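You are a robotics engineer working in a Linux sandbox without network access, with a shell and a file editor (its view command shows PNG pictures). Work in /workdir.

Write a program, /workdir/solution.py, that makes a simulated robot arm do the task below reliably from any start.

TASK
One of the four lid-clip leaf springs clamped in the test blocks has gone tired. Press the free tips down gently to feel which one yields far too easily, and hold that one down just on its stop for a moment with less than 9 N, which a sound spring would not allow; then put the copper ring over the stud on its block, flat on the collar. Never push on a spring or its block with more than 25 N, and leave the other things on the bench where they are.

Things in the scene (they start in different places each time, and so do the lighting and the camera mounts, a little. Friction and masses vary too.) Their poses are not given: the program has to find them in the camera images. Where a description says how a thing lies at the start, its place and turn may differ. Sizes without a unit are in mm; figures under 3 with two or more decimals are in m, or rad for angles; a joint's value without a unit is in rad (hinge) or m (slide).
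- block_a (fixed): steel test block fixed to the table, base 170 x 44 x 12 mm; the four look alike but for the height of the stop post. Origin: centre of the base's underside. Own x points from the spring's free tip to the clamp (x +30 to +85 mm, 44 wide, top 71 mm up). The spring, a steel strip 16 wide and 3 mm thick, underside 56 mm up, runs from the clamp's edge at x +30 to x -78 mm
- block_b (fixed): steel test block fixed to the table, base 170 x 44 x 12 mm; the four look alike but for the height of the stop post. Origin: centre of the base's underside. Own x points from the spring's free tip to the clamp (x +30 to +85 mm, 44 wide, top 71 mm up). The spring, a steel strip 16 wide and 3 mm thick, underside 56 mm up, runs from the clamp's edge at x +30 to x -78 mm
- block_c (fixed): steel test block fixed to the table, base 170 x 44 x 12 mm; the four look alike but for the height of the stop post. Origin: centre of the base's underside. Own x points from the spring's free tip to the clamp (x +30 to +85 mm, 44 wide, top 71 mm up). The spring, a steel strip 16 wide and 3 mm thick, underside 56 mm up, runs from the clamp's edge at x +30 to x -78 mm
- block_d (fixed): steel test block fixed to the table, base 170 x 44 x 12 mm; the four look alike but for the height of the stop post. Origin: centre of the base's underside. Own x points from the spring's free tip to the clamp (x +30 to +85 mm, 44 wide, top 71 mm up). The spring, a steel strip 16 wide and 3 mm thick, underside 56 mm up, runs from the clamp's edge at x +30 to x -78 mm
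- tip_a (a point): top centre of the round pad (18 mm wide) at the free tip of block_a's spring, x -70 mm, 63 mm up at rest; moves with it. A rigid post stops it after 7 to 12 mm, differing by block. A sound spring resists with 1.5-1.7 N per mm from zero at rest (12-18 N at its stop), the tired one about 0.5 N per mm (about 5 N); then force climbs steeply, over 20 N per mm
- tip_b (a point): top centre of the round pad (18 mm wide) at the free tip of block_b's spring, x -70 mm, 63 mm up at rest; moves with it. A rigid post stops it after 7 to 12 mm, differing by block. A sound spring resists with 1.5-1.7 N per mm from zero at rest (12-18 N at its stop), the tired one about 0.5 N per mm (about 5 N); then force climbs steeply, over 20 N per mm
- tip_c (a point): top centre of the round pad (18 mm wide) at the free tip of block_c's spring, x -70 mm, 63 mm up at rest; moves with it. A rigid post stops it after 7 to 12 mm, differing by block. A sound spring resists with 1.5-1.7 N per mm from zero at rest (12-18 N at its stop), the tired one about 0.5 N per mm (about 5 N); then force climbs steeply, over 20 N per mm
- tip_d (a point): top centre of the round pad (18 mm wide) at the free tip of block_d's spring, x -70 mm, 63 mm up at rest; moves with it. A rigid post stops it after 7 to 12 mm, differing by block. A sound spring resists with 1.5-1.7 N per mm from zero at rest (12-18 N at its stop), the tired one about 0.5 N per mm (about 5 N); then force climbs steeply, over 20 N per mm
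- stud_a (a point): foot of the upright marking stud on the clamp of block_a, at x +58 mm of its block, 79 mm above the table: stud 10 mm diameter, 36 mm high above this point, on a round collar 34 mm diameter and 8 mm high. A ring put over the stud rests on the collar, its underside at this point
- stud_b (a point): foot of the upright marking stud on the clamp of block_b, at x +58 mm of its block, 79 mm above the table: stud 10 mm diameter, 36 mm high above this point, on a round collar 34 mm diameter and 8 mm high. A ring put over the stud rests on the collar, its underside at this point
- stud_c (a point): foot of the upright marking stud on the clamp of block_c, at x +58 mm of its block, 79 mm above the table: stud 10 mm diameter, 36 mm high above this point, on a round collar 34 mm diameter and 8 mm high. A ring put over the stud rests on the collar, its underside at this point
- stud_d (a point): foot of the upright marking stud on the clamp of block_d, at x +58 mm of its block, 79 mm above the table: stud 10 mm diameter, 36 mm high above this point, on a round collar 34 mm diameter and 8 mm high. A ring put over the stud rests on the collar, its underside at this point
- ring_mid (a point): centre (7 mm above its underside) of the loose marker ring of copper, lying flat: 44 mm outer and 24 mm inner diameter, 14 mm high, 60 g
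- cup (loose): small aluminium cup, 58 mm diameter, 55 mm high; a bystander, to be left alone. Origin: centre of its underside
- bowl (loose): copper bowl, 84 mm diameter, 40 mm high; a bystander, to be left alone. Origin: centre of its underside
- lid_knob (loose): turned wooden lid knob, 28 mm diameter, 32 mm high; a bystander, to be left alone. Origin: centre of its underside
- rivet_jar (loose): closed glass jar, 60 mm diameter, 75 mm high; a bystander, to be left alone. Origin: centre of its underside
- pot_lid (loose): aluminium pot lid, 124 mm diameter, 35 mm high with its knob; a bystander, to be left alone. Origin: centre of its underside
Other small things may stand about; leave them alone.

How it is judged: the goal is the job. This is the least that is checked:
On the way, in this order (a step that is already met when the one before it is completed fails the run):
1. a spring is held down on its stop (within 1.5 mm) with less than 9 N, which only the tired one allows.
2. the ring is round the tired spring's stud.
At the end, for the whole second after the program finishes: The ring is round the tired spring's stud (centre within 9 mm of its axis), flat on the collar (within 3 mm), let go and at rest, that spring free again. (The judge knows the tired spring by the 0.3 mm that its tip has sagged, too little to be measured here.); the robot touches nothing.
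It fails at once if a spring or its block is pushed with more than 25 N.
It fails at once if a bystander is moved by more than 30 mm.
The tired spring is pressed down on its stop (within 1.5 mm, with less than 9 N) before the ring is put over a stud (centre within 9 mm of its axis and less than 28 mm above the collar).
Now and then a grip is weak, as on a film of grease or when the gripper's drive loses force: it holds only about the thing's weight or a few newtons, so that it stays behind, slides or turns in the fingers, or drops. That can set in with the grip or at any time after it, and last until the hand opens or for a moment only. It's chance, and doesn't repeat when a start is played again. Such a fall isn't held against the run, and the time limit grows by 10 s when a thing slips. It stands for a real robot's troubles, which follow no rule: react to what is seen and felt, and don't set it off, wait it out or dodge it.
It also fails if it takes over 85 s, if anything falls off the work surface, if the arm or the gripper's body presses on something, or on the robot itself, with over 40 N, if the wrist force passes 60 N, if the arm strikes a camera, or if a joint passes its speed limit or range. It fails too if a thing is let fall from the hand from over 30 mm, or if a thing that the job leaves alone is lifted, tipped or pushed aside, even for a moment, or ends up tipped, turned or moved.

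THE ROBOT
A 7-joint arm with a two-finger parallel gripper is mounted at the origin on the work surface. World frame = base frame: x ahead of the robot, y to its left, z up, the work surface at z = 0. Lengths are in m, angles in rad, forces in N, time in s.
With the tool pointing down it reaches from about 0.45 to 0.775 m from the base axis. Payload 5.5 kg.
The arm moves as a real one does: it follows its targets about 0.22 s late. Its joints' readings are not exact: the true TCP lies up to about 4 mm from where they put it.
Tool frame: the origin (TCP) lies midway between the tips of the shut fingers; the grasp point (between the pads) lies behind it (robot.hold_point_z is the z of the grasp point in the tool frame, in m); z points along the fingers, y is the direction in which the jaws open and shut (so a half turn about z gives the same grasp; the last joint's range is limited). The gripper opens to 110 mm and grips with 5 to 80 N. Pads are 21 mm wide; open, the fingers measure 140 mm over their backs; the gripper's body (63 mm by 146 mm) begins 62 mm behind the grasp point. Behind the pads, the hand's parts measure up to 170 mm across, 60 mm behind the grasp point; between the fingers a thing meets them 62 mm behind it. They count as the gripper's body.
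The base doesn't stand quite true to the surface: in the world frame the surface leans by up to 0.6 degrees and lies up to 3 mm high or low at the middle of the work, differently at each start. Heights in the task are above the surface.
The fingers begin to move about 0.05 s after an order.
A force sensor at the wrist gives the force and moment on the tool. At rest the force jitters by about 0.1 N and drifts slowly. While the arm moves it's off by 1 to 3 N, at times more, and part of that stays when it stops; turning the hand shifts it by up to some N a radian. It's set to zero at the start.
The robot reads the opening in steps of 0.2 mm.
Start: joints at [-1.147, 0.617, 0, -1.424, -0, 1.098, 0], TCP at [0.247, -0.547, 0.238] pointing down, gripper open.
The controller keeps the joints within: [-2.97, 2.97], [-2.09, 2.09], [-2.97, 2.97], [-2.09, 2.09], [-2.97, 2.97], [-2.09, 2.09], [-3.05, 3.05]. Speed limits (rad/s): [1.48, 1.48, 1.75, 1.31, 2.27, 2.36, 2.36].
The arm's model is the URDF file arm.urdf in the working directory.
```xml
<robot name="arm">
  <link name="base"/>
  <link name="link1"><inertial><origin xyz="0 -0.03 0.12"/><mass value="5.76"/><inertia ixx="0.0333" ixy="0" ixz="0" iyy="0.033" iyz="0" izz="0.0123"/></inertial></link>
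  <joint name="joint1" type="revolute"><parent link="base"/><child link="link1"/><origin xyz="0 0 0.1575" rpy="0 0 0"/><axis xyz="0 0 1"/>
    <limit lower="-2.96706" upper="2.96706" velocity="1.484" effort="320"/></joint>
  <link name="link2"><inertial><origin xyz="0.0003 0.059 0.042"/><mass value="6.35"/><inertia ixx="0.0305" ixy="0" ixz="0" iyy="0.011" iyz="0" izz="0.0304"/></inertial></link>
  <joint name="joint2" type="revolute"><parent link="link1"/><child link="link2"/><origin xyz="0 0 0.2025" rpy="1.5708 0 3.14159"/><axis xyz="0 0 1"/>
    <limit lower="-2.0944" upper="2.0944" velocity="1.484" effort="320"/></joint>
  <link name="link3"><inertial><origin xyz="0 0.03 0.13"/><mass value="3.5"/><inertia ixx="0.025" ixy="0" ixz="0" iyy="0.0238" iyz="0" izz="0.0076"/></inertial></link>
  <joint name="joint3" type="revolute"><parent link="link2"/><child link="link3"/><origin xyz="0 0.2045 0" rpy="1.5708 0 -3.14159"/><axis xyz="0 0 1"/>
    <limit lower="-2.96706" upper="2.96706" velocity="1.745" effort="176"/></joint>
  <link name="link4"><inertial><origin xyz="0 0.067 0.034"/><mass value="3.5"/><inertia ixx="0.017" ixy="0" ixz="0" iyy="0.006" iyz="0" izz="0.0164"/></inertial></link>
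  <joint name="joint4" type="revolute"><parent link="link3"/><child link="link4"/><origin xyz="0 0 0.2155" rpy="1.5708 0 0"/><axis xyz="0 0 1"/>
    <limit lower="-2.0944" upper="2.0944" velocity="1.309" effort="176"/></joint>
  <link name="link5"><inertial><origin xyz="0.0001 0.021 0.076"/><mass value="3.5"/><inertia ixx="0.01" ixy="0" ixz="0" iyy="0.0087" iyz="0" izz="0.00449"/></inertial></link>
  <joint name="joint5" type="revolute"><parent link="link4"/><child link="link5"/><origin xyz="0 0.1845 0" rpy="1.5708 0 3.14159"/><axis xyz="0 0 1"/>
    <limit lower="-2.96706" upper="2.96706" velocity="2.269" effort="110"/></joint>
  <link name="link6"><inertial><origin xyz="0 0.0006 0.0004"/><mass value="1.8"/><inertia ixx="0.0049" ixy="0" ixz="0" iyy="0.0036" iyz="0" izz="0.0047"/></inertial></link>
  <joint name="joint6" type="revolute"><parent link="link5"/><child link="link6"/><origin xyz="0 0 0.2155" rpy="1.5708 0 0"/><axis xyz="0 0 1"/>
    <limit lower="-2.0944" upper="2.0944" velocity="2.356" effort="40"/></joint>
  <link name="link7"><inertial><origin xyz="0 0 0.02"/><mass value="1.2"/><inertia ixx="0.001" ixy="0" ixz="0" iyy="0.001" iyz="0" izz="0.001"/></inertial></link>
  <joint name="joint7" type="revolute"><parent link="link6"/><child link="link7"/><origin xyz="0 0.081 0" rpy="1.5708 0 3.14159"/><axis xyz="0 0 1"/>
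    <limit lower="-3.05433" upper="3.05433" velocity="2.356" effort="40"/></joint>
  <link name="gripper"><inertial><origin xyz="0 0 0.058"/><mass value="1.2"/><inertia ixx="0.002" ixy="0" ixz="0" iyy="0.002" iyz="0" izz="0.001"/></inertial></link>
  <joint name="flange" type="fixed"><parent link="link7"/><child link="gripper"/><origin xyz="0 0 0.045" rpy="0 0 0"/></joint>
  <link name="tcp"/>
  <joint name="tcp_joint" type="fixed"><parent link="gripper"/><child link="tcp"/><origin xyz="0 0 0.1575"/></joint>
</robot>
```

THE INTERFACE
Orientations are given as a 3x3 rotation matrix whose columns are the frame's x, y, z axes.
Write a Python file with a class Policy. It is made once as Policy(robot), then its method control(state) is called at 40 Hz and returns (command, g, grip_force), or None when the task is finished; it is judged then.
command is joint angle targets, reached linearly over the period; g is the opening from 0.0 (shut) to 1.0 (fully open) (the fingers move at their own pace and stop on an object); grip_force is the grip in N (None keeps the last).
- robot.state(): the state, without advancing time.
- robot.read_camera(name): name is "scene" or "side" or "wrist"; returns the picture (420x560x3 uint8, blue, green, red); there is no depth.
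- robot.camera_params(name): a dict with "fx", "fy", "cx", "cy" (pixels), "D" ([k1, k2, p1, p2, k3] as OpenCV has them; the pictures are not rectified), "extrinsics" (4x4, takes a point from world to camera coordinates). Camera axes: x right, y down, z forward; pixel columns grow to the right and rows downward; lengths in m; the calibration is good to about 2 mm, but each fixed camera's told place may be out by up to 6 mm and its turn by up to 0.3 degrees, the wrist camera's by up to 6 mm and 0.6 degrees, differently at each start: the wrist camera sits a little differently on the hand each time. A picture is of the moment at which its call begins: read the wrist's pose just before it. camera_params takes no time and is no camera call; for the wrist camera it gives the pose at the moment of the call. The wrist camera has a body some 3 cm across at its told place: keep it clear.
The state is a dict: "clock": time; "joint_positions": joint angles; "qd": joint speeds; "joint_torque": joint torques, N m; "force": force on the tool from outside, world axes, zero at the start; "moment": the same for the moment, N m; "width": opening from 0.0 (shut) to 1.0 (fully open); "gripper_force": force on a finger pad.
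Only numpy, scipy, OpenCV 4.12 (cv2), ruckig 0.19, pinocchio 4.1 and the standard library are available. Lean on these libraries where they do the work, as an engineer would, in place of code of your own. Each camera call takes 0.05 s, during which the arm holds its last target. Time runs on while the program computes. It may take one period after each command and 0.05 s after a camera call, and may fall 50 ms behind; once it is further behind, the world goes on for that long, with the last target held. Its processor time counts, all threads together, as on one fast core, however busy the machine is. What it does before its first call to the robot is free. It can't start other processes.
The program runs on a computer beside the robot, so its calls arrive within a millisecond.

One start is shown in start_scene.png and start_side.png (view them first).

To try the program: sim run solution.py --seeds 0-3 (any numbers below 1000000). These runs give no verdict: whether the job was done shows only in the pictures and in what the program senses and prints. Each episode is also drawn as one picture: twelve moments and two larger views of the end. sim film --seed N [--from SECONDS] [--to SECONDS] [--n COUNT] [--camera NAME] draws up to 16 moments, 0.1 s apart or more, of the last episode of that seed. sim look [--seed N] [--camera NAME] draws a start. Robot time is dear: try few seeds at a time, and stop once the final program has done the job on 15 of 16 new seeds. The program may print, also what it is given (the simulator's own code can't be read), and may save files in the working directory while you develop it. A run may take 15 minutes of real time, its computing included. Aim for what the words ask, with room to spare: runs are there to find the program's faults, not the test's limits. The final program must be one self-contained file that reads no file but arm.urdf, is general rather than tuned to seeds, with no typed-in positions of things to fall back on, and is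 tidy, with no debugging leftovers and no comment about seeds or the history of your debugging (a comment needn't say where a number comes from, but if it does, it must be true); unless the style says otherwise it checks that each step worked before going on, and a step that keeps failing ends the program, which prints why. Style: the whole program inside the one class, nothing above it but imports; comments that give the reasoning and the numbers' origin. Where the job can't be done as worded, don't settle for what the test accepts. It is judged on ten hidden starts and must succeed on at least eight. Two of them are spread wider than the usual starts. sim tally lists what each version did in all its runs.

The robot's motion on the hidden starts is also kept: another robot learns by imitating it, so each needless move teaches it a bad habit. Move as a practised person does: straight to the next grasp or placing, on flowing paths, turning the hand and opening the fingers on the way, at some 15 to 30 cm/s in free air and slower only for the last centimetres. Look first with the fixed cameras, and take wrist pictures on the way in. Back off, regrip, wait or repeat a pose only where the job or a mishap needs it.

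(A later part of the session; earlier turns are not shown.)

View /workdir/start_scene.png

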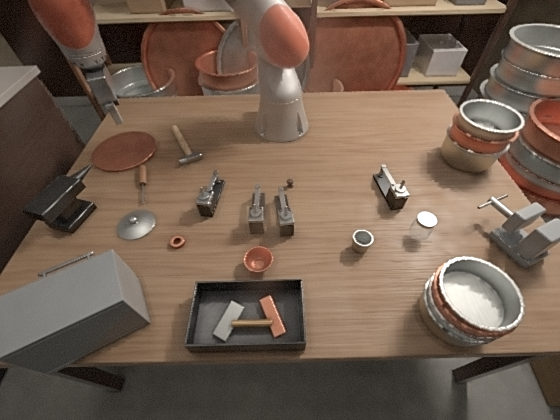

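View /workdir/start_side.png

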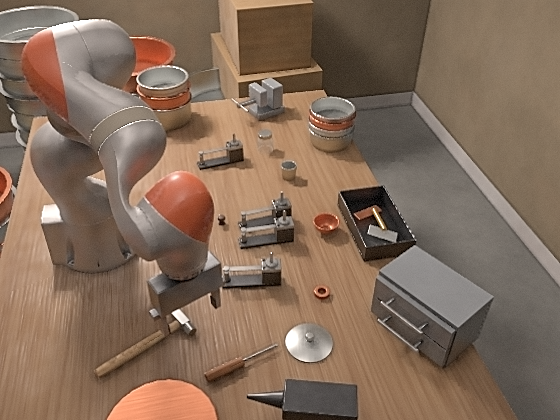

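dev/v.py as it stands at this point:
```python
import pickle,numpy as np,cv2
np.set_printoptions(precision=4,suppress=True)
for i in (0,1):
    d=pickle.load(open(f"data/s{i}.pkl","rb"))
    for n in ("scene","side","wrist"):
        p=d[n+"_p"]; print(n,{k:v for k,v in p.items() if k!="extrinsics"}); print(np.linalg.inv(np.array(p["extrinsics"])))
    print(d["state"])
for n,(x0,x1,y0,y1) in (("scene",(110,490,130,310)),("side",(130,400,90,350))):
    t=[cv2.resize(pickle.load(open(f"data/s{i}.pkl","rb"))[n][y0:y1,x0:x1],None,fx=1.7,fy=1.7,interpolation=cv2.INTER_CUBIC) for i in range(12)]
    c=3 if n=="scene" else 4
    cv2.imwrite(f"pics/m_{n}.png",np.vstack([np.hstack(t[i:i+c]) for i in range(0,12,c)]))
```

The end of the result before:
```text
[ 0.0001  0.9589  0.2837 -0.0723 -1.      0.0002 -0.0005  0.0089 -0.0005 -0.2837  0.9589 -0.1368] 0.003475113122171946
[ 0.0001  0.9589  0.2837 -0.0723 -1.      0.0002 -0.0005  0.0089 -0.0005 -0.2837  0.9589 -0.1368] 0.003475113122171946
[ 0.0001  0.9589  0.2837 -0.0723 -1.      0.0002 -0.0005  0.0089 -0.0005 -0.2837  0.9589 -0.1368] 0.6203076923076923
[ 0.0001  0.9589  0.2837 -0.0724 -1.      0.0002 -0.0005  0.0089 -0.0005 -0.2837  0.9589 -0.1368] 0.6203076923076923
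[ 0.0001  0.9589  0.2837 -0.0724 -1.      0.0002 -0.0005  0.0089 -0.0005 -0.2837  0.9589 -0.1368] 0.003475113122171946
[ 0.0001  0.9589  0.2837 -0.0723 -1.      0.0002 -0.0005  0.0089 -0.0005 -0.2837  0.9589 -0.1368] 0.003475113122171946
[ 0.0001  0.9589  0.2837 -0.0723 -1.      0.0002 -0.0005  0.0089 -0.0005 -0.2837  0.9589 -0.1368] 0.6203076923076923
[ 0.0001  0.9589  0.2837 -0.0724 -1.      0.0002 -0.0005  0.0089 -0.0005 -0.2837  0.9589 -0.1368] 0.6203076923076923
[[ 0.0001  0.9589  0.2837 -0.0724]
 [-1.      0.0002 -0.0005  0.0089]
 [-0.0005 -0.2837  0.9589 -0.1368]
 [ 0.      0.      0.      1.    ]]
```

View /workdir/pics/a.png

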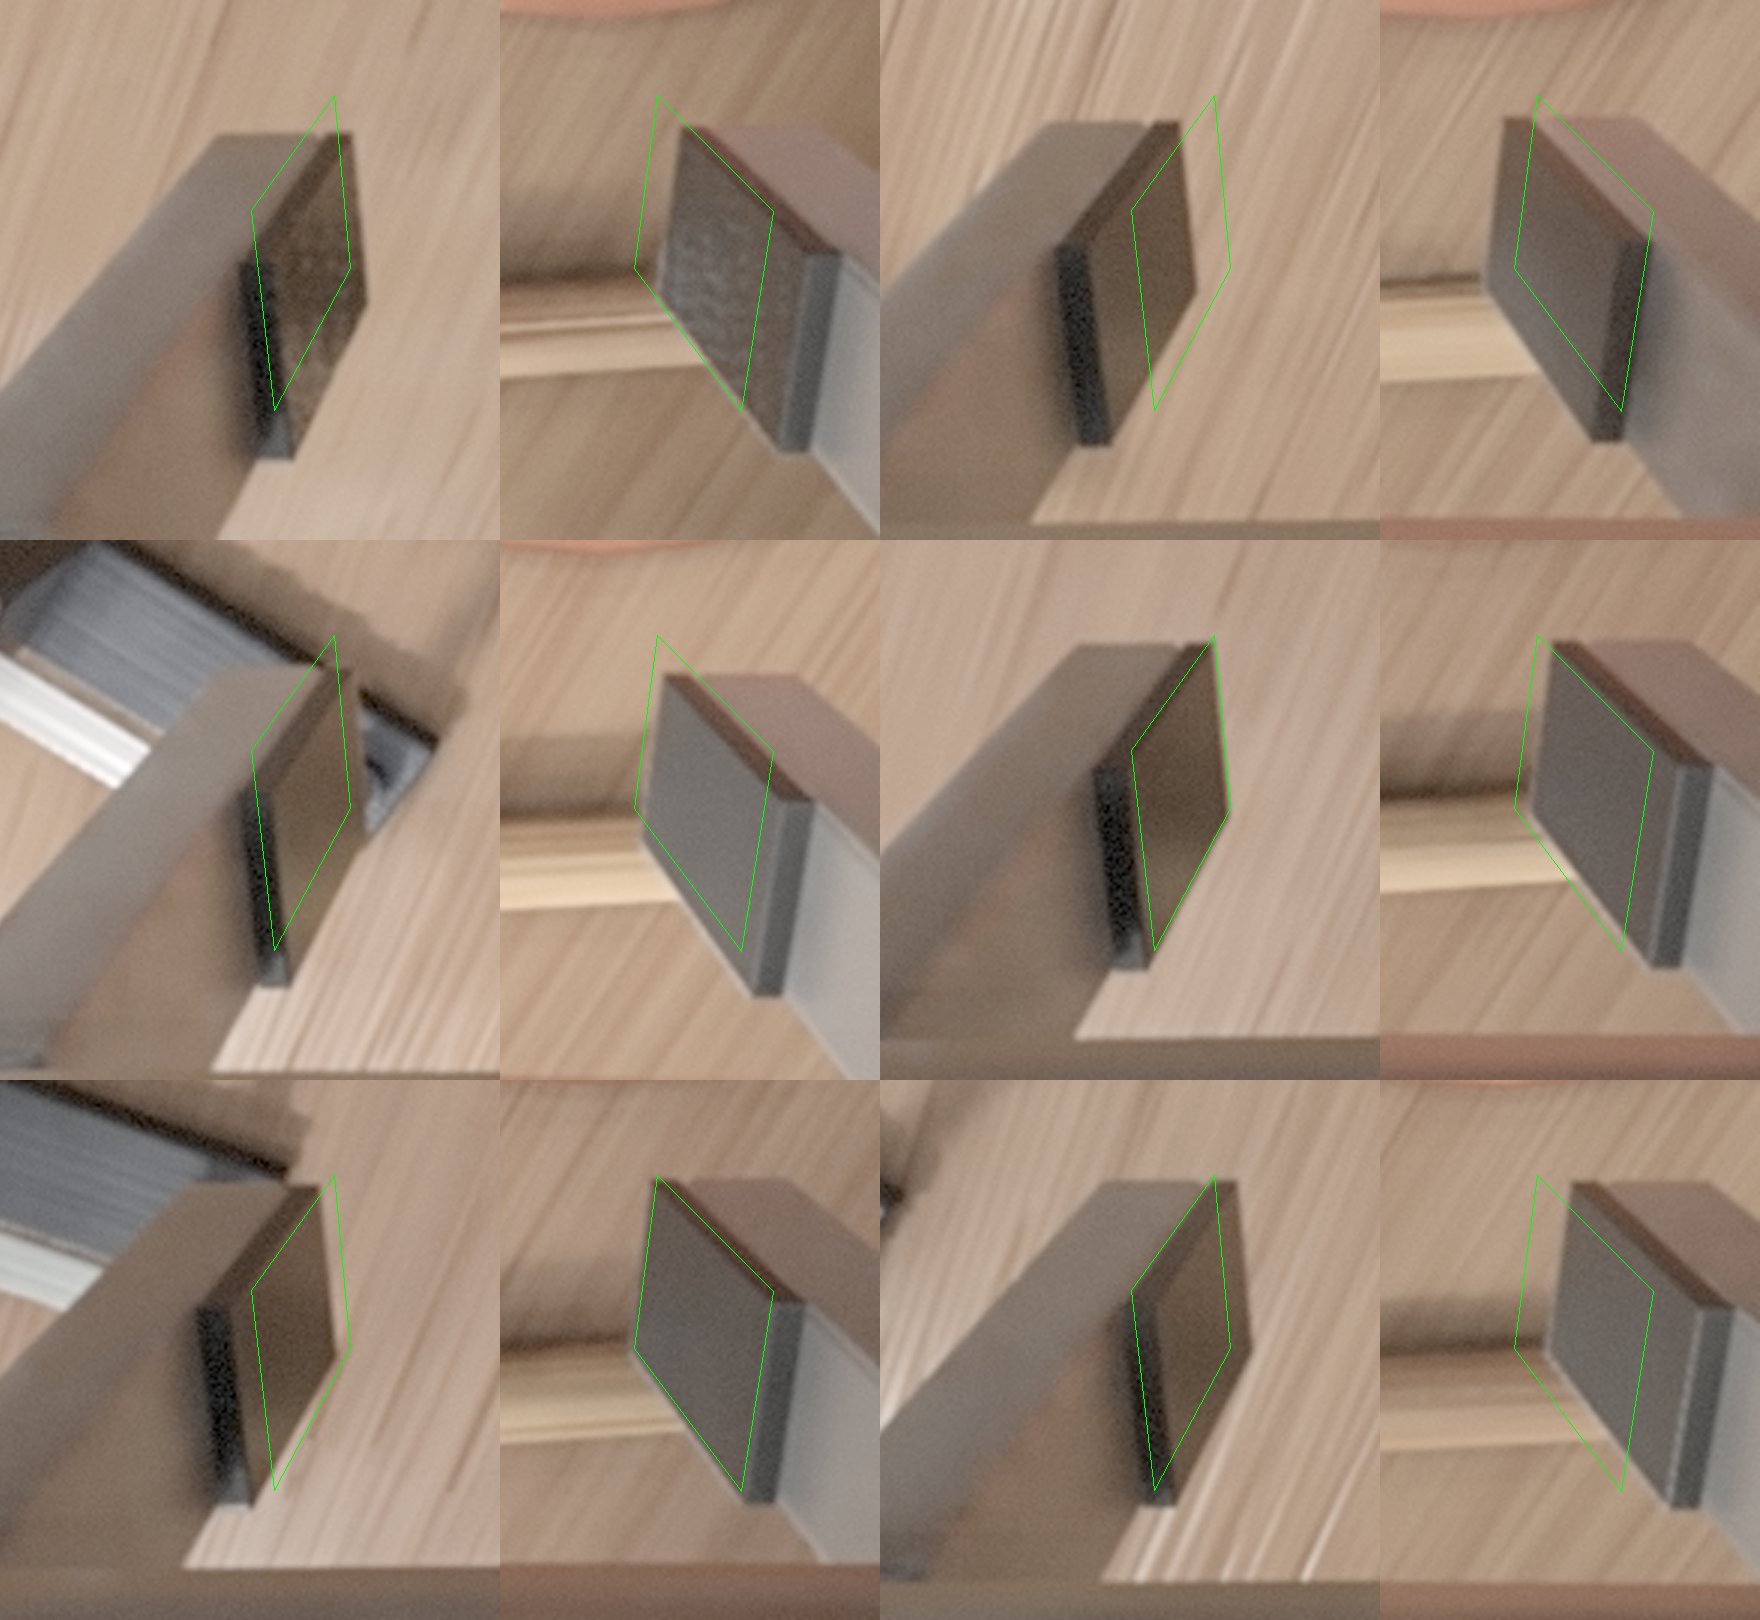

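```bash
cd /workdir; cat > dev/vis.py <<'E'
from types import SimpleNamespace

import cv2
import numpy as np
import pinocchio as pin
import ruckig


class Policy:
    # The block in its own frame, from the task sheet: (low corner, high corner) of the base,
    # the clamp and the strip.
    BLOCK = np.array([[[-.085, -.022, 0], [.085, .022, .012]],
                      [[.030, -.022, 0], [.085, .022, .071]],
                      [[-.078, -.008, .056], [.030, .008, .059]]])
    TIP = np.array([-.070, 0, .063])
    STUD = np.array([.058, 0, .079])
    STUD_HEIGHT = .036
    RING_OUT, RING_IN, RING_HALF = .022, .012, .007
    STROKE, FINGER_HALF, FINGER_THICK, FINGER_LENGTH = .110, .0105, .015, .0725
    PAD_LENGTH, PAD_THICK = .0265, .003

    # ------------------------------------------------------------------ geometry

    @staticmethod
    def frame(pose):
        """4x4 matrix of a pose (x, y, z, yaw, pitch, roll)."""
        matrix = np.eye(4)
        matrix[:3, :3] = pin.rpy.rpyToMatrix(pose[5], pose[4], pose[3])
        matrix[:3, 3] = pose[:3]
        return matrix

    @staticmethod
    def apply(matrix, points):
        return points @ matrix[:3, :3].T + matrix[:3, 3]

    def project(self, view, points):
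        """Pixels of world points (an array of any shape ending in 3)."""
        local = self.apply(view.extrinsics, points)
        depth = np.maximum(local[..., 2], .02)
        x, y = local[..., 0] / depth, local[..., 1] / depth
        r2 = np.minimum(x * x + y * y, 4)
        k1, k2, p1, p2, k3 = view.D
        radial = 1 + r2 * (k1 + r2 * (k2 + r2 * k3))
        u = x * radial + 2 * p1 * x * y + p2 * (r2 + 2 * x * x)
        v = y * radial + 2 * p2 * x * y + p1 * (r2 + 2 * y * y)
        return np.stack([view.fx * u + view.cx, view.fy * v + view.cy], -1)

    @staticmethod
    def sample(image, pixels):
        return cv2.remap(image, pixels.astype(np.float32), None, cv2.INTER_LINEAR)

    @staticmethod
    def outline(corners, spacing):
        """Points along a chain of straight edges, each with its direction (N x 6)."""
        rows = []
        for a, b in zip(np.array(corners[:-1]), np.array(corners[1:])):
            length = np.linalg.norm(b - a)
            count = max(1, round(length / spacing))
            share = (np.arange(count)[:, None] + .5) / count
            rows.append(np.hstack([a + share * (b - a), np.tile((b - a) / length, (count, 1))]))
        return np.vstack(rows)

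    @staticmethod
    def circle(centre, radius, count):
        """Points round a level circle, each with its direction (N x 6)."""
        angle = np.arange(count) * 2 * np.pi / count
        c, s, zero = np.cos(angle), np.sin(angle), np.zeros(count)
        return np.c_[centre + radius * np.c_[c, s, zero], -s, c, zero]

    def make_block_edges(self):
        line, step = self.outline, .005
        edges = [self.circle(self.TIP, .009, 28), self.circle(self.STUD, .017, 24),
                 line([(.03, -.022, .071), (.085, -.022, .071), (.085, .022, .071),
                       (.03, .022, .071), (.03, -.022, .071)], step / 1.5),
                 line([(-.085, -.022, 0), (.085, -.022, 0), (.085, .022, 0),
                       (-.085, .022, 0), (-.085, -.022, 0)], step),
                 line([(.03, -.022, .012), (-.085, -.022, .012), (-.085, .022, .012),
                       (.03, .022, .012)], step)]
        for side in (-1, 1):
            edges += [line([(-.062, side * .008, .058), (.03, side * .008, .058)], step),
                      line([(.03, side * .022, .012), (.03, side * .022, .071)], step),
                      line([(.085, side * .022, 0), (.085, side * .022, .071)], step)]
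        return np.vstack(edges)

    def block_edges(self, eye):
        """The block's edges that its own body does not hide from an eye in its frame."""
        points = self.all_block_edges[:, :3]
        solid = self.BLOCK + np.array([[.0012], [-.0012]])
        solid[:2, 0, 2] = -.01
        cross = (solid[:, :, None] - points) / (eye - points + 1e-9)
        enter, leave = cross.min(1).max(2), cross.max(1).min(2)
        return self.all_block_edges[~((enter < leave) & (leave > 0)).any(0)]

    def ring_edges(self, eye):
        """The ring's rims as seen from an eye in its frame (origin at its centre)."""
        up = np.array([0, 0, self.RING_HALF - .0005])
        outer, inner = self.circle(-up, self.RING_OUT, 48), self.circle(-up, self.RING_IN, 24)
        facing = ((eye - outer[:, :3])[:, :2] * outer[:, :2]).sum(1) > 0
        at_top = inner[:, :2] + (eye[:2] - inner[:, :2]) * 2 * up[2] / (eye[2] + up[2])
        through = np.linalg.norm(at_top, axis=1) < self.RING_IN
        return np.vstack([self.circle(up, self.RING_OUT, 48), self.circle(up, self.RING_IN, 32),
                          outer[facing], inner[through]])

    def pad_edges(self, gap):
        """The edges of the two finger pads that the wrist camera sees, in the tool frame."""
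        x, z, edges = self.FINGER_HALF, -self.PAD_LENGTH, []
        for side in (-1, 1):
            face, back, outside = (side * (gap / 2 + d) for d in (0, self.PAD_THICK, self.FINGER_THICK))
            edges += [self.outline([(-x, outside, 0), (-x, face, 0), (x, face, 0), (x, face, z),
                                    (x, back, z), (-x, back, z), (-x, back, 0)], .001),
                      self.outline([(-x, outside, 0), (-x, outside, z)], .001)]
        return np.vstack(edges)

    # ------------------------------------------------------------------ pictures

    def make_view(self, image, params, extrinsics):
        """A picture with its camera and its edges.

        `tensor` is the colour structure tensor. `field` is the edges' direction as a double
        angle, saturating at a slope of 8 % of the picture's brightness per pixel: well above
        wood grain, so that all real edges count alike under any lighting.
        """
        smooth = cv2.GaussianBlur(image.astype(np.float32), (0, 0), .7)
        scale = 1 / (8 * .08 * np.sqrt(3) * float(np.median(image[::8, ::8])))
        gx = cv2.Sobel(smooth, -1, 1, 0, scale=scale)
        gy = cv2.Sobel(smooth, -1, 0, 1, scale=scale)
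        xx, yy, xy = (cv2.transform(a * b, np.ones((1, 3))) for a, b in ((gx, gx), (gy, gy), (gx, gy)))
        norm = 1 / (xx + yy + 1)
        view = SimpleNamespace(**params)
        view.extrinsics, view.eye = extrinsics, np.linalg.inv(extrinsics)[:3, 3]
        view.image, view.clear = image, np.ones(image.shape[:2], np.float32)
        view.tensor = cv2.merge([xx, yy, xy])
        view.field = cv2.merge([(xx - yy) * norm, 2 * xy * norm])
        return view

    def edge_pixels(self, view, edges, pose, free):
        """Pixels, normals and pixel Jacobian (N x 2 x free) of a model's edges in clear sight."""
        matrix = self.frame(pose)
        model = edges(self.apply(np.linalg.inv(matrix), view.eye))
        pixels = self.project(view, self.apply(matrix, model[:, :3]))
        seen = self.sample(view.clear, pixels[None])[0] > .99
        model, pixels = model[seen], pixels[seen]
        along = self.project(view, self.apply(matrix, model[:, :3] + 1e-4 * model[:, 3:])) - pixels
        normals = along[:, ::-1] * (1, -1) / (np.linalg.norm(along, axis=1, keepdims=True) + 1e-12)
        moved = [self.project(view, self.apply(self.frame(pose + 1e-5 * np.eye(6)[i]), model[:, :3]))
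                 for i in free]
        return pixels, normals, (np.stack(moved, -1) - pixels[..., None]) / 1e-5

    def agreement(self, field, pixels, normals):
        """Mean match (-1 to 1) of the model's edge directions with the picture's, per row of pixels."""
        double = np.c_[normals[:, 0] ** 2 - normals[:, 1] ** 2, 2 * normals[:, 0] * normals[:, 1]]
        return self.sample(field, pixels).reshape(len(pixels), -1) @ double.ravel().astype(np.float32) / len(normals)

    def fit(self, view, edges, guess, spread):
        """Fit a model's edges to a picture. Returns the pose and how well it matches (0 to 1).

        `spread` is how far each pose value may be from the guess (0: fixed). A grid search over
        that range finds the right edges, and robust least squares then settles on them.
        """
        guess, spread = np.array(guess, float), np.array(spread, float)
        free = np.flatnonzero(spread)
        pose, spread = guess.copy(), spread[free]
        pixels, normals, jacobian = self.edge_pixels(view, edges, pose, free)
        if len(pixels) < 40:
            return guess, 0.

        # Search in steps of about 3 pixels. Shifts common to all points are left to x and y.
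        own = jacobian - jacobian.mean(0) * (free > 1)
        steps = np.round(spread * np.sqrt((own ** 2).sum(1).mean(0)) / 3).astype(int)
        basis = np.eye(len(free))
        basis[:2, 2:] = -np.linalg.lstsq(jacobian.mean(0)[:, :2], jacobian.mean(0)[:, 2:], rcond=None)[0]
        axes = [np.arange(-n, n + 1) * s / max(n, 1) for n, s in zip(steps, spread)]
        grid = np.stack(np.meshgrid(*axes), -1).reshape(-1, len(free)) @ basis.T
        some = slice(None, None, 1 + len(grid) * len(pixels) // 600000)
        shifts = grid.astype(np.float32) @ jacobian[some].reshape(-1, len(free)).T.astype(np.float32)
        trial = shifts.reshape(len(grid), -1, 2) + pixels[some].astype(np.float32)
        blurred = cv2.GaussianBlur(view.field * view.clear[..., None], (0, 0), 1.)
        pose[free] += grid[self.agreement(blurred, trial, normals[some]).argmax()]

        for reach in (3., 2., 1.5, 1.5):
            pixels, normals, jacobian = self.edge_pixels(view, edges, pose, free)
            if len(pixels) < 40:
                return guess, 0.
            offsets = np.arange(-2 * reach, 2 * reach + .1, .5)
            tensor = self.sample(view.tensor, pixels[:, None] + offsets[:, None] * normals[:, None])
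            nx, ny = normals[:, :1], normals[:, 1:]
            strength = np.sqrt(np.abs(tensor[..., 0] * nx * nx + tensor[..., 1] * ny * ny + 2 * tensor[..., 2] * nx * ny))
            left, mid, right = strength[:, :-2], strength[:, 1:-1], strength[:, 2:]
            merit = ((mid >= left) & (mid > right)) * mid / (mid + 1) * np.exp(-.5 * (offsets[1:-1] / reach) ** 2)
            best = np.arange(len(pixels)), merit.argmax(1)
            bend = np.minimum((left - 2 * mid + right)[best], -1e-6)
            miss = offsets[1:-1][best[1]] + np.clip(.25 * (left - right)[best] / bend, -.25, .25)
            rows = np.einsum("ni,nik->nk", normals, jacobian)
            step, prior = np.zeros(len(free)), (3 / spread) ** 2
            for _ in range(3):
                weight = merit[best] ** 2 / (1 + ((miss - rows @ step) / (.5 * reach)) ** 2)
                step = np.linalg.solve(rows.T * weight @ rows + np.diag(prior),
                                       rows.T @ (weight * miss) + prior * (guess - pose)[free])
            pose[free] += step
        return pose, float(self.agreement(view.field, (pixels + jacobian @ step)[None], normals)[0])

    def bench_grid(self, centre, half_x, half_y, step, z):
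        x, y = np.meshgrid(centre[0] + np.arange(-half_x, half_x, step),
                           centre[1] + np.arange(-half_y, half_y, step), indexing="ij")
        return np.dstack([x, y, np.full_like(x, z)])

    @staticmethod
    def greyness(image):
        """0 on the bench's wood, 1 on bare steel: loss of colour against the surroundings."""
        blue, _, red = cv2.split(image.astype(np.float32))
        colour = (red - blue) / (red + blue + 20)
        wood = cv2.medianBlur(np.clip(colour * 400, 0, 255).astype(np.uint8), 61) / np.float32(400)
        return np.clip(1.4 - 1.6 * colour / np.maximum(wood, .06), 0, 1)

    def find_blocks(self, views):
        """Poses of the four blocks from the fixed cameras, best first."""
        step = .006
        grid = self.bench_grid((.5, 0), .3, .66, step, .065)
        grey = np.min([self.sample(cv2.GaussianBlur(self.greyness(v.image), (0, 0), .7), self.project(v, grid))
                       for v in views], 0)
        u, v = np.meshgrid(*2 * [np.arange(-19, 20) * step], indexing="ij")
        yaws, scores = np.radians(np.arange(-180, 180, 10)), []
        for yaw in yaws:
            c, s = np.cos(yaw), np.sin(yaw)
            x, y = c * u + s * v, c * v - s * u
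            strip, clamp, near, thin, thick = (((x > x0) & (x < x1) & (abs(y) < w)) for x0, x1, w in (
                (-.078, .03, .008), (.03, .085, .022), (-.105, .105, .042), (-.085, .03, .015), (.022, .093, .03)))
            around = near & ~thin & ~thick
            kernel = .5 * strip / strip.sum() + .5 * clamp / clamp.sum() - around / around.sum()
            score = cv2.filter2D(grey, -1, kernel)
            for point in (self.TIP, self.STUD):
                radius = np.hypot(grid[..., 0] + c * point[0], grid[..., 1] + s * point[0])
                score[(radius < .40) | (radius > .81)] = -1
            scores.append(score)
        best, best_yaw = np.max(scores, 0), yaws[np.argmax(scores, 0)]
        found = []
        for _ in range(7):
            cell = np.unravel_index(best.argmax(), best.shape)
            guess = np.array([*grid[cell][:2], 0, best_yaw[cell], 0, 0])
            fits = [self.fit(view, self.block_edges, guess, (.015, .015, 0, .14, 0, 0)) for view in views]
            found.append((np.mean([f[1] for f in fits]), best[cell], fits))
            local = self.apply(np.linalg.inv(self.frame(guess)), grid)
            best[(abs(local[..., 0]) < .12) & (abs(local[..., 1]) < .045)] = -1
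        return found

    def ring_candidates(self, view, grid, count):
        step = grid[1, 0, 0] - grid[0, 0, 0]
        pixels = self.project(view, grid)
        blue, green, red = cv2.split(np.log(self.sample(view.image, pixels).astype(np.float32) + 25))
        n = int(.04 / step)
        radius = np.hypot(*np.meshgrid(*2 * [np.arange(-n, n + 1) * step]))
        def mean(values, r0, r1):
            band = (radius >= r0) & (radius < r1)
            return cv2.filter2D(values, -1, band / band.sum())
        copper = red - green
        score = mean(copper, 0, .022) - mean(copper, .027, .04) + .3 * (mean(green, .013, .021) - mean(green, 0, .009))
        score *= cv2.erode(self.sample(view.clear, pixels), np.ones((9, 9)))
        out = []
        for _ in range(count):
            cell = np.unravel_index(score.argmax(), score.shape)
            out.append((grid[cell], score[cell]))
            score[np.linalg.norm(grid - grid[cell], axis=2) < .03] = -1
        return out
E
cat > dev/t1.py <<'E'
import sys,pickle,time,numpy as np,cv2
sys.path.insert(0,"dev"); from vis import Policy
cv2.setNumThreads(1); np.set_printoptions(precision=3,suppress=True,linewidth=220)
P=Policy(); P.all_block_edges=P.make_block_edges(); print(len(P.all_block_edges))
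for i in range(12):
    d=pickle.load(open(f"data/s{i}.pkl","rb")); t=time.time()
    V=[P.make_view(d[n],d[n+"_p"],np.array(d[n+"_p"]["extrinsics"])) for n in ("scene","side")]
    F=P.find_blocks(V); print("seed",i,round(time.time()-t,2))
    for q,g,f in F: print("  %.2f %.2f"%(q,g),f[0][0][[0,1,3]],"%.2f"%f[0][1],(f[1][0]-f[0][0])[[0,1,3]],"%.2f"%f[1][1])
    t=time.time(); G=P.bench_grid((.5,0),.32,.66,.003,.012)
    for v in V:
        s=""
        for p,sc in P.ring_candidates(v,G,4):
            f=[P.fit(w,P.ring_edges,[p[0],p[1],.007,0,0,0],(.012,.012,0,0,0,0)) for w in V]
            s+=f" | {p[:2]} {sc:.2f} {f[0][1]:.2f} {f[1][1]:.2f}"
        print("   ring",s,round(time.time()-t,2))
E
python3 dev/t1.py
```

```text
339
seed 0 1.34
  0.49 0.76 [ 0.57   0.008 -0.207] 0.46 [ 0.006  0.005 -0.014] 0.52
  0.47 0.69 [ 0.454 -0.19  -0.243] 0.32 [ 0.003  0.004 -0.023] 0.63
  0.46 0.67 [ 0.586 -0.12   0.084] 0.46 [0.004 0.005 0.001] 0.45
  0.48 0.65 [ 0.426  0.445 -0.171] 0.42 [0.01  0.002 0.013] 0.55
  0.15 0.48 [ 0.557 -0.23   2.536] 0.09 [0.011 0.006 0.22 ] 0.20
  0.19 0.48 [ 0.648 -0.063 -1.503] 0.22 [ 0.003  0.011 -0.08 ] 0.15
  0.17 0.39 [ 0.625 -0.304  1.641] 0.16 [-0.006 -0.016 -0.006] 0.18
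   ring  | [0.609 0.21 ] 0.38 0.60 0.70 | [0.45  0.042] 0.19 0.19 -0.03 | [0.627 0.093] 0.18 0.15 0.13 | [ 0.819 -0.054] 0.18 0.22 0.21 0.24
   ring  | [0.615 0.213] 0.53 0.54 0.70 | [0.45  0.036] 0.48 0.11 0.07 | [0.609 0.18 ] 0.35 0.14 0.32 | [0.69  0.078] 0.32 0.08 0.11 0.42
seed 1 0.99
  0.17 0.55 [ 0.608 -0.251  2.899] 0.13 [-0.008 -0.008  0.037] 0.21
  0.08 0.49 [ 0.779 -0.01   1.537] 0.09 [ 0.03  -0.002  0.152] 0.07
  0.41 0.48 [ 0.491 -0.237 -0.016] 0.47 [-0.006 -0.012  0.048] 0.34
  0.18 0.47 [ 0.692 -0.235  1.486] 0.22 [-0.011 -0.004 -0.067] 0.13
  0.42 0.47 [ 0.567 -0.013  0.015] 0.49 [-0.008 -0.016  0.004] 0.36
  0.43 0.47 [ 0.633 -0.169 -0.052] 0.54 [-0.006 -0.017  0.086] 0.33
  0.40 0.46 [0.504 0.274 0.267] 0.41 [-0.003 -0.007  0.027] 0.40
   ring  | [0.627 0.198] 0.39 0.57 0.50 | [ 0.732 -0.012] 0.23 0.17 0.06 | [ 0.735 -0.051] 0.23 0.17 0.20 | [ 0.804 -0.06 ] 0.23 0.14 0.14 0.23
   ring  | [0.624 0.192] 0.32 0.37 0.53 | [ 0.351 -0.096] 0.29 -0.13 0.37 | [ 0.318 -0.087] 0.27 -0.06 0.21 | [0.42  0.255] 0.26 0.14 0.24 0.43
seed 2 0.8
  0.50 0.70 [ 0.583  0.116 -0.153] 0.37 [ 0.007  0.013 -0.072] 0.63
  0.57 0.66 [ 0.537 -0.062 -0.251] 0.50 [0.002 0.002 0.002] 0.64
  0.47 0.61 [0.549 0.362 0.083] 0.41 [0.007 0.008 0.022] 0.52
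  0.18 0.51 [ 0.786 -0.042 -1.572] 0.13 [ 0.016 -0.006  0.095] 0.24
  0.50 0.46 [ 0.389 -0.369 -0.177] 0.40 [-0.001 -0.007 -0.032] 0.59
  0.11 0.41 [0.628 0.174 1.911] 0.09 [-0.012 -0.013 -0.07 ] 0.12
  0.03 0.39 [ 0.497 -0.35  -2.446] 0.00 [-0.003  0.004  0.018] 0.06
   ring  | [ 0.678 -0.183] 0.42 0.68 0.75 | [0.819 0.411] 0.24 0.15 0.11 | [0.477 0.021] 0.24 0.23 0.23 | [ 0.372 -0.048] 0.23 0.19 0.02 0.2
   ring  | [ 0.684 -0.18 ] 0.64 0.68 0.75 | [ 0.507 -0.087] 0.41 0.06 0.13 | [0.699 0.027] 0.39 -0.01 0.23 | [0.54  0.336] 0.38 0.06 0.20 0.38
seed 3 0.81
  0.39 0.54 [0.489 0.235 0.389] 0.31 [-0.005 -0.008 -0.072] 0.48
  0.46 0.53 [0.555 0.028 0.052] 0.42 [-0.002 -0.013  0.014] 0.49
  0.15 0.49 [ 0.634 -0.246  3.035] 0.14 [-0.003 -0.013 -0.01 ] 0.17
  0.22 0.37 [ 0.539 -0.104 -0.454] 0.09 [-0.001 -0.001  0.053] 0.34
  0.13 0.36 [0.543 0.385 0.893] 0.13 [-0.006 -0.008 -0.088] 0.14
  0.19 0.36 [ 0.591 -0.177  1.548] 0.21 [-0.    -0.01   0.049] 0.17
  0.07 0.36 [ 0.781 -0.027 -1.641] -0.01 [ 0.026  0.015 -0.093] 0.14
   ring  | [0.624 0.252] 0.34 0.51 0.71 | [ 0.375 -0.054] 0.26 0.18 0.07 | [ 0.549 -0.042] 0.25 0.20 0.31 | [0.486 0.012] 0.24 0.14 0.20 0.19
   ring  | [0.612 0.204] 0.48 0.03 0.35 | [ 0.354 -0.105] 0.36 0.03 0.08 | [ 0.555 -0.018] 0.35 0.00 0.15 | [0.624 0.237] 0.35 0.50 0.74 0.38
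seed 4 0.81
  0.50 0.67 [ 0.512 -0.132 -0.184] 0.44 [ 0.002  0.005 -0.021] 0.56
  0.46 0.66 [ 0.383 -0.397  0.008] 0.32 [ 0.004  0.008 -0.03 ] 0.59
  0.43 0.65 [ 0.502  0.172 -0.082] 0.34 [ 0.003  0.005 -0.005] 0.52
  0.46 0.60 [ 0.452  0.404 -0.247] 0.37 [0.004 0.004 0.007] 0.54
  0.10 0.35 [ 0.486  0.455 -1.55 ] 0.12 [-0.015  0.024 -0.149] 0.09
  0.07 0.34 [ 0.416 -0.352 -0.892] 0.06 [-0.     0.006  0.04 ] 0.08
  0.18 0.34 [ 0.508 -0.392 -3.094] 0.09 [-0.005 -0.001 -0.099] 0.27
   ring  | [ 0.612 -0.225] 0.26 0.56 0.81 | [0.492 0.   ] 0.19 0.20 0.00 | [ 0.36  -0.054] 0.19 0.18 0.04 | [ 0.819 -0.054] 0.18 0.20 0.08 0.19
   ring  | [ 0.615 -0.219] 0.47 0.56 0.81 | [ 0.483 -0.006] 0.32 0.16 0.03 | [0.468 0.147] 0.30 -0.01 0.09 | [0.438 0.21 ] 0.25 0.08 0.08 0.37
seed 5 0.78
  0.52 0.64 [ 0.582 -0.035  0.196] 0.51 [-0.001  0.007  0.005] 0.52
  0.52 0.61 [ 0.563 -0.269 -0.124] 0.47 [-0.004  0.003 -0.01 ] 0.57
  0.17 0.58 [ 0.783 -0.043 -1.63 ] 0.06 [ 0.009 -0.013  0.094] 0.28
  0.44 0.45 [ 0.493  0.167 -0.264] 0.47 [-0.001  0.01   0.024] 0.42
  0.13 0.40 [ 0.679 -0.288  2.911] 0.14 [-0.005 -0.01  -0.19 ] 0.12
  0.07 0.38 [ 0.498  0.45  -1.475] 0.10 [-0.008  0.011  0.14 ] 0.05
  0.41 0.35 [ 0.45   0.398 -0.154] 0.36 [0.    0.014 0.034] 0.47
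   ring  | [0.615 0.354] 0.29 0.46 0.55 | [0.768 0.03 ] 0.24 0.20 -0.10 | [0.819 0.408] 0.24 0.16 0.10 | [ 0.477 -0.66 ] 0.23 0.16 0.04 0.19
   ring  | [0.615 0.369] 0.47 0.27 0.58 | [0.537 0.039] 0.44 0.29 0.23 | [0.693 0.141] 0.36 0.04 0.27 | [0.744 0.117] 0.35 0.04 0.23 0.37
seed 6 0.78
  0.53 0.61 [ 0.572 -0.04  -0.056] 0.54 [ 0.005  0.007 -0.003] 0.52
  0.42 0.61 [ 0.378 -0.294  0.218] 0.45 [0.003 0.004 0.051] 0.39
  0.52 0.55 [0.4   0.386 0.164] 0.55 [0.008 0.006 0.   ] 0.49
  0.47 0.55 [ 0.616  0.136 -0.097] 0.53 [0.006 0.005 0.017] 0.41
  0.12 0.37 [ 0.676  0.193 -1.497] 0.14 [-0.006  0.001  0.087] 0.09
  0.18 0.35 [ 0.67   0.32  -1.649] 0.21 [-0.01  -0.017 -0.042] 0.15
  0.07 0.34 [0.451 0.33  1.169] 0.11 [-0.002  0.007  0.039] 0.03
   ring  | [ 0.699 -0.15 ] 0.29 0.68 0.59 | [ 0.474 -0.66 ] 0.25 0.22 0.05 | [0.537 0.027] 0.23 0.23 0.29 | [0.81  0.411] 0.22 0.10 0.08 0.19
   ring  | [ 0.705 -0.144] 0.41 0.68 0.57 | [ 0.663 -0.015] 0.22 -0.01 0.11 | [0.495 0.447] 0.22 0.05 0.13 | [0.54  0.045] 0.21 -0.08 0.31 0.38
seed 7 0.89
  0.47 0.64 [ 0.606 -0.152 -0.164] 0.49 [-0.002  0.002  0.004] 0.45
  0.42 0.60 [0.573 0.04  0.191] 0.39 [-0.002  0.006  0.004] 0.46
  0.13 0.55 [ 0.682 -0.216  1.776] 0.20 [-0.002  0.016 -0.107] 0.06
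  0.41 0.53 [ 0.495  0.381 -0.129] 0.32 [-0.001  0.005  0.014] 0.50
  0.49 0.53 [ 0.427 -0.372  0.033] 0.39 [-0.002 -0.002 -0.   ] 0.58
  0.20 0.39 [0.543 0.429 1.923] 0.26 [-0.001  0.005 -0.106] 0.14
  0.17 0.38 [ 0.545 -0.372 -3.175] 0.14 [-0.003 -0.004 -0.038] 0.20
   ring  | [0.531 0.27 ] 0.27 0.56 0.77 | [0.819 0.423] 0.23 0.15 0.09 | [ 0.492 -0.042] 0.20 0.13 0.06 | [0.717 0.21 ] 0.20 0.11 0.18 0.23
   ring  | [0.534 0.273] 0.46 0.57 0.77 | [ 0.483 -0.048] 0.45 0.10 0.07 | [ 0.345 -0.087] 0.37 0.05 0.20 | [0.417 0.366] 0.33 -0.00 0.18 0.45
seed 8 0.92
  0.41 0.56 [0.428 0.308 0.011] 0.27 [-0.01  -0.005 -0.064] 0.55
  0.53 0.56 [ 0.572 -0.1    0.174] 0.51 [-0.01  -0.01  -0.012] 0.55
  0.47 0.53 [ 0.483  0.123 -0.077] 0.39 [-0.01  -0.009  0.   ] 0.56
  0.50 0.46 [ 0.497 -0.388 -0.143] 0.42 [-0.009 -0.01  -0.011] 0.58
  0.12 0.43 [0.504 0.401 2.133] 0.13 [0.005 0.003 0.162] 0.11
  0.13 0.42 [0.416 0.45  0.007] 0.11 [-0.006 -0.002 -0.043] 0.16
  0.15 0.41 [ 0.535  0.454 -3.123] 0.11 [-0.01  -0.003  0.045] 0.18
   ring  | [0.639 0.273] 0.37 0.56 0.53 | [ 0.477 -0.66 ] 0.21 0.18 -0.00 | [ 0.378 -0.054] 0.18 0.24 -0.02 | [0.519 0.027] 0.17 0.10 0.04 0.22
   ring  | [0.63  0.264] 0.40 0.55 0.56 | [0.675 0.012] 0.25 0.10 0.09 | [0.396 0.087] 0.23 0.09 0.11 | [0.624 0.228] 0.20 0.01 0.32 0.44
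seed 9 0.89
  0.48 0.67 [ 0.542 -0.073  0.169] 0.47 [-0.005  0.003 -0.003] 0.49
  0.47 0.67 [0.629 0.141 0.257] 0.41 [-0.007  0.004  0.004] 0.53
  0.44 0.63 [0.576 0.259 0.16 ] 0.42 [-0.008  0.004 -0.005] 0.46
  0.53 0.59 [ 0.501 -0.353 -0.238] 0.46 [-0.004  0.003 -0.024] 0.60
  0.10 0.39 [ 0.527 -0.412  0.879] 0.07 [-0.006 -0.001  0.09 ] 0.13
  0.08 0.36 [ 0.546 -0.308 -1.257] 0.08 [-0.004 -0.005  0.051] 0.07
  0.15 0.36 [0.661 0.217 2.034] 0.17 [-0.012  0.    -0.036] 0.13
   ring  | [0.549 0.345] 0.40 0.47 0.45 | [0.51 0.  ] 0.26 0.26 0.22 | [0.765 0.033] 0.23 0.20 -0.07 | [0.504 0.234] 0.21 0.20 0.17 0.22
   ring  | [0.543 0.351] 0.51 0.30 0.52 | [ 0.495 -0.006] 0.34 0.19 0.27 | [0.819 0.537] 0.25 0.02 0.10 | [0.738 0.096] 0.24 0.03 0.25 0.44
seed 10 0.91
  0.45 0.73 [ 0.555 -0.393  0.263] 0.43 [-0.005  0.006 -0.009] 0.47
  0.47 0.65 [ 0.542  0.123 -0.135] 0.35 [-0.003  0.02  -0.08 ] 0.60
  0.48 0.58 [ 0.509 -0.069  0.2  ] 0.41 [-0.003  0.011 -0.008] 0.54
  0.41 0.57 [ 0.579  0.279 -0.099] 0.34 [-0.002  0.014 -0.007] 0.48
  0.05 0.38 [ 0.68   0.322 -2.331] 0.06 [-0.027  0.018  0.088] 0.05
  0.10 0.35 [ 0.577 -0.336 -0.756] 0.10 [ 0.001 -0.002  0.073] 0.09
  0.12 0.35 [ 0.6   -0.432  1.409] 0.13 [ 0.004 -0.001  0.057] 0.10
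   ring  | [ 0.54 -0.3 ] 0.29 0.47 0.69 | [ 0.684 -0.009] 0.18 0.14 -0.08 | [0.465 0.027] 0.18 0.15 0.09 | [0.708 0.012] 0.16 0.10 0.25 0.22
   ring  | [ 0.537 -0.291] 0.31 0.47 0.69 | [0.513 0.333] 0.19 0.03 0.00 | [0.75 0.03] 0.19 0.05 0.22 | [0.474 0.186] 0.19 0.03 0.04 0.44
seed 11 0.91
  0.44 0.75 [0.586 0.054 0.008] 0.50 [-0.     0.011 -0.102] 0.39
  0.52 0.73 [ 0.494 -0.23   0.182] 0.52 [-0.     0.005 -0.012] 0.51
  0.46 0.71 [ 0.517  0.295 -0.202] 0.36 [ 0.     0.01  -0.012] 0.56
  0.49 0.71 [ 0.598 -0.145 -0.263] 0.53 [-0.     0.005 -0.009] 0.45
  0.15 0.42 [ 0.789 -0.144 -1.838] 0.07 [ 0.006 -0.014  0.233] 0.24
  0.09 0.36 [ 0.651 -0.102 -1.472] 0.11 [-0.002  0.003  0.048] 0.07
  0.16 0.36 [ 0.616 -0.256 -0.707] 0.14 [-0.014 -0.014  0.032] 0.18
   ring  | [0.543 0.153] 0.33 0.49 0.74 | [0.696 0.165] 0.23 0.14 0.05 | [0.726 0.192] 0.22 0.17 0.18 | [ 0.471 -0.66 ] 0.22 0.22 0.05 0.22
   ring  | [0.546 0.159] 0.26 0.49 0.73 | [0.753 0.231] 0.17 0.03 0.16 | [ 0.591 -0.513] 0.17 -0.03 0.01 | [ 0.33  -0.093] 0.16 0.09 0.24 0.44
```

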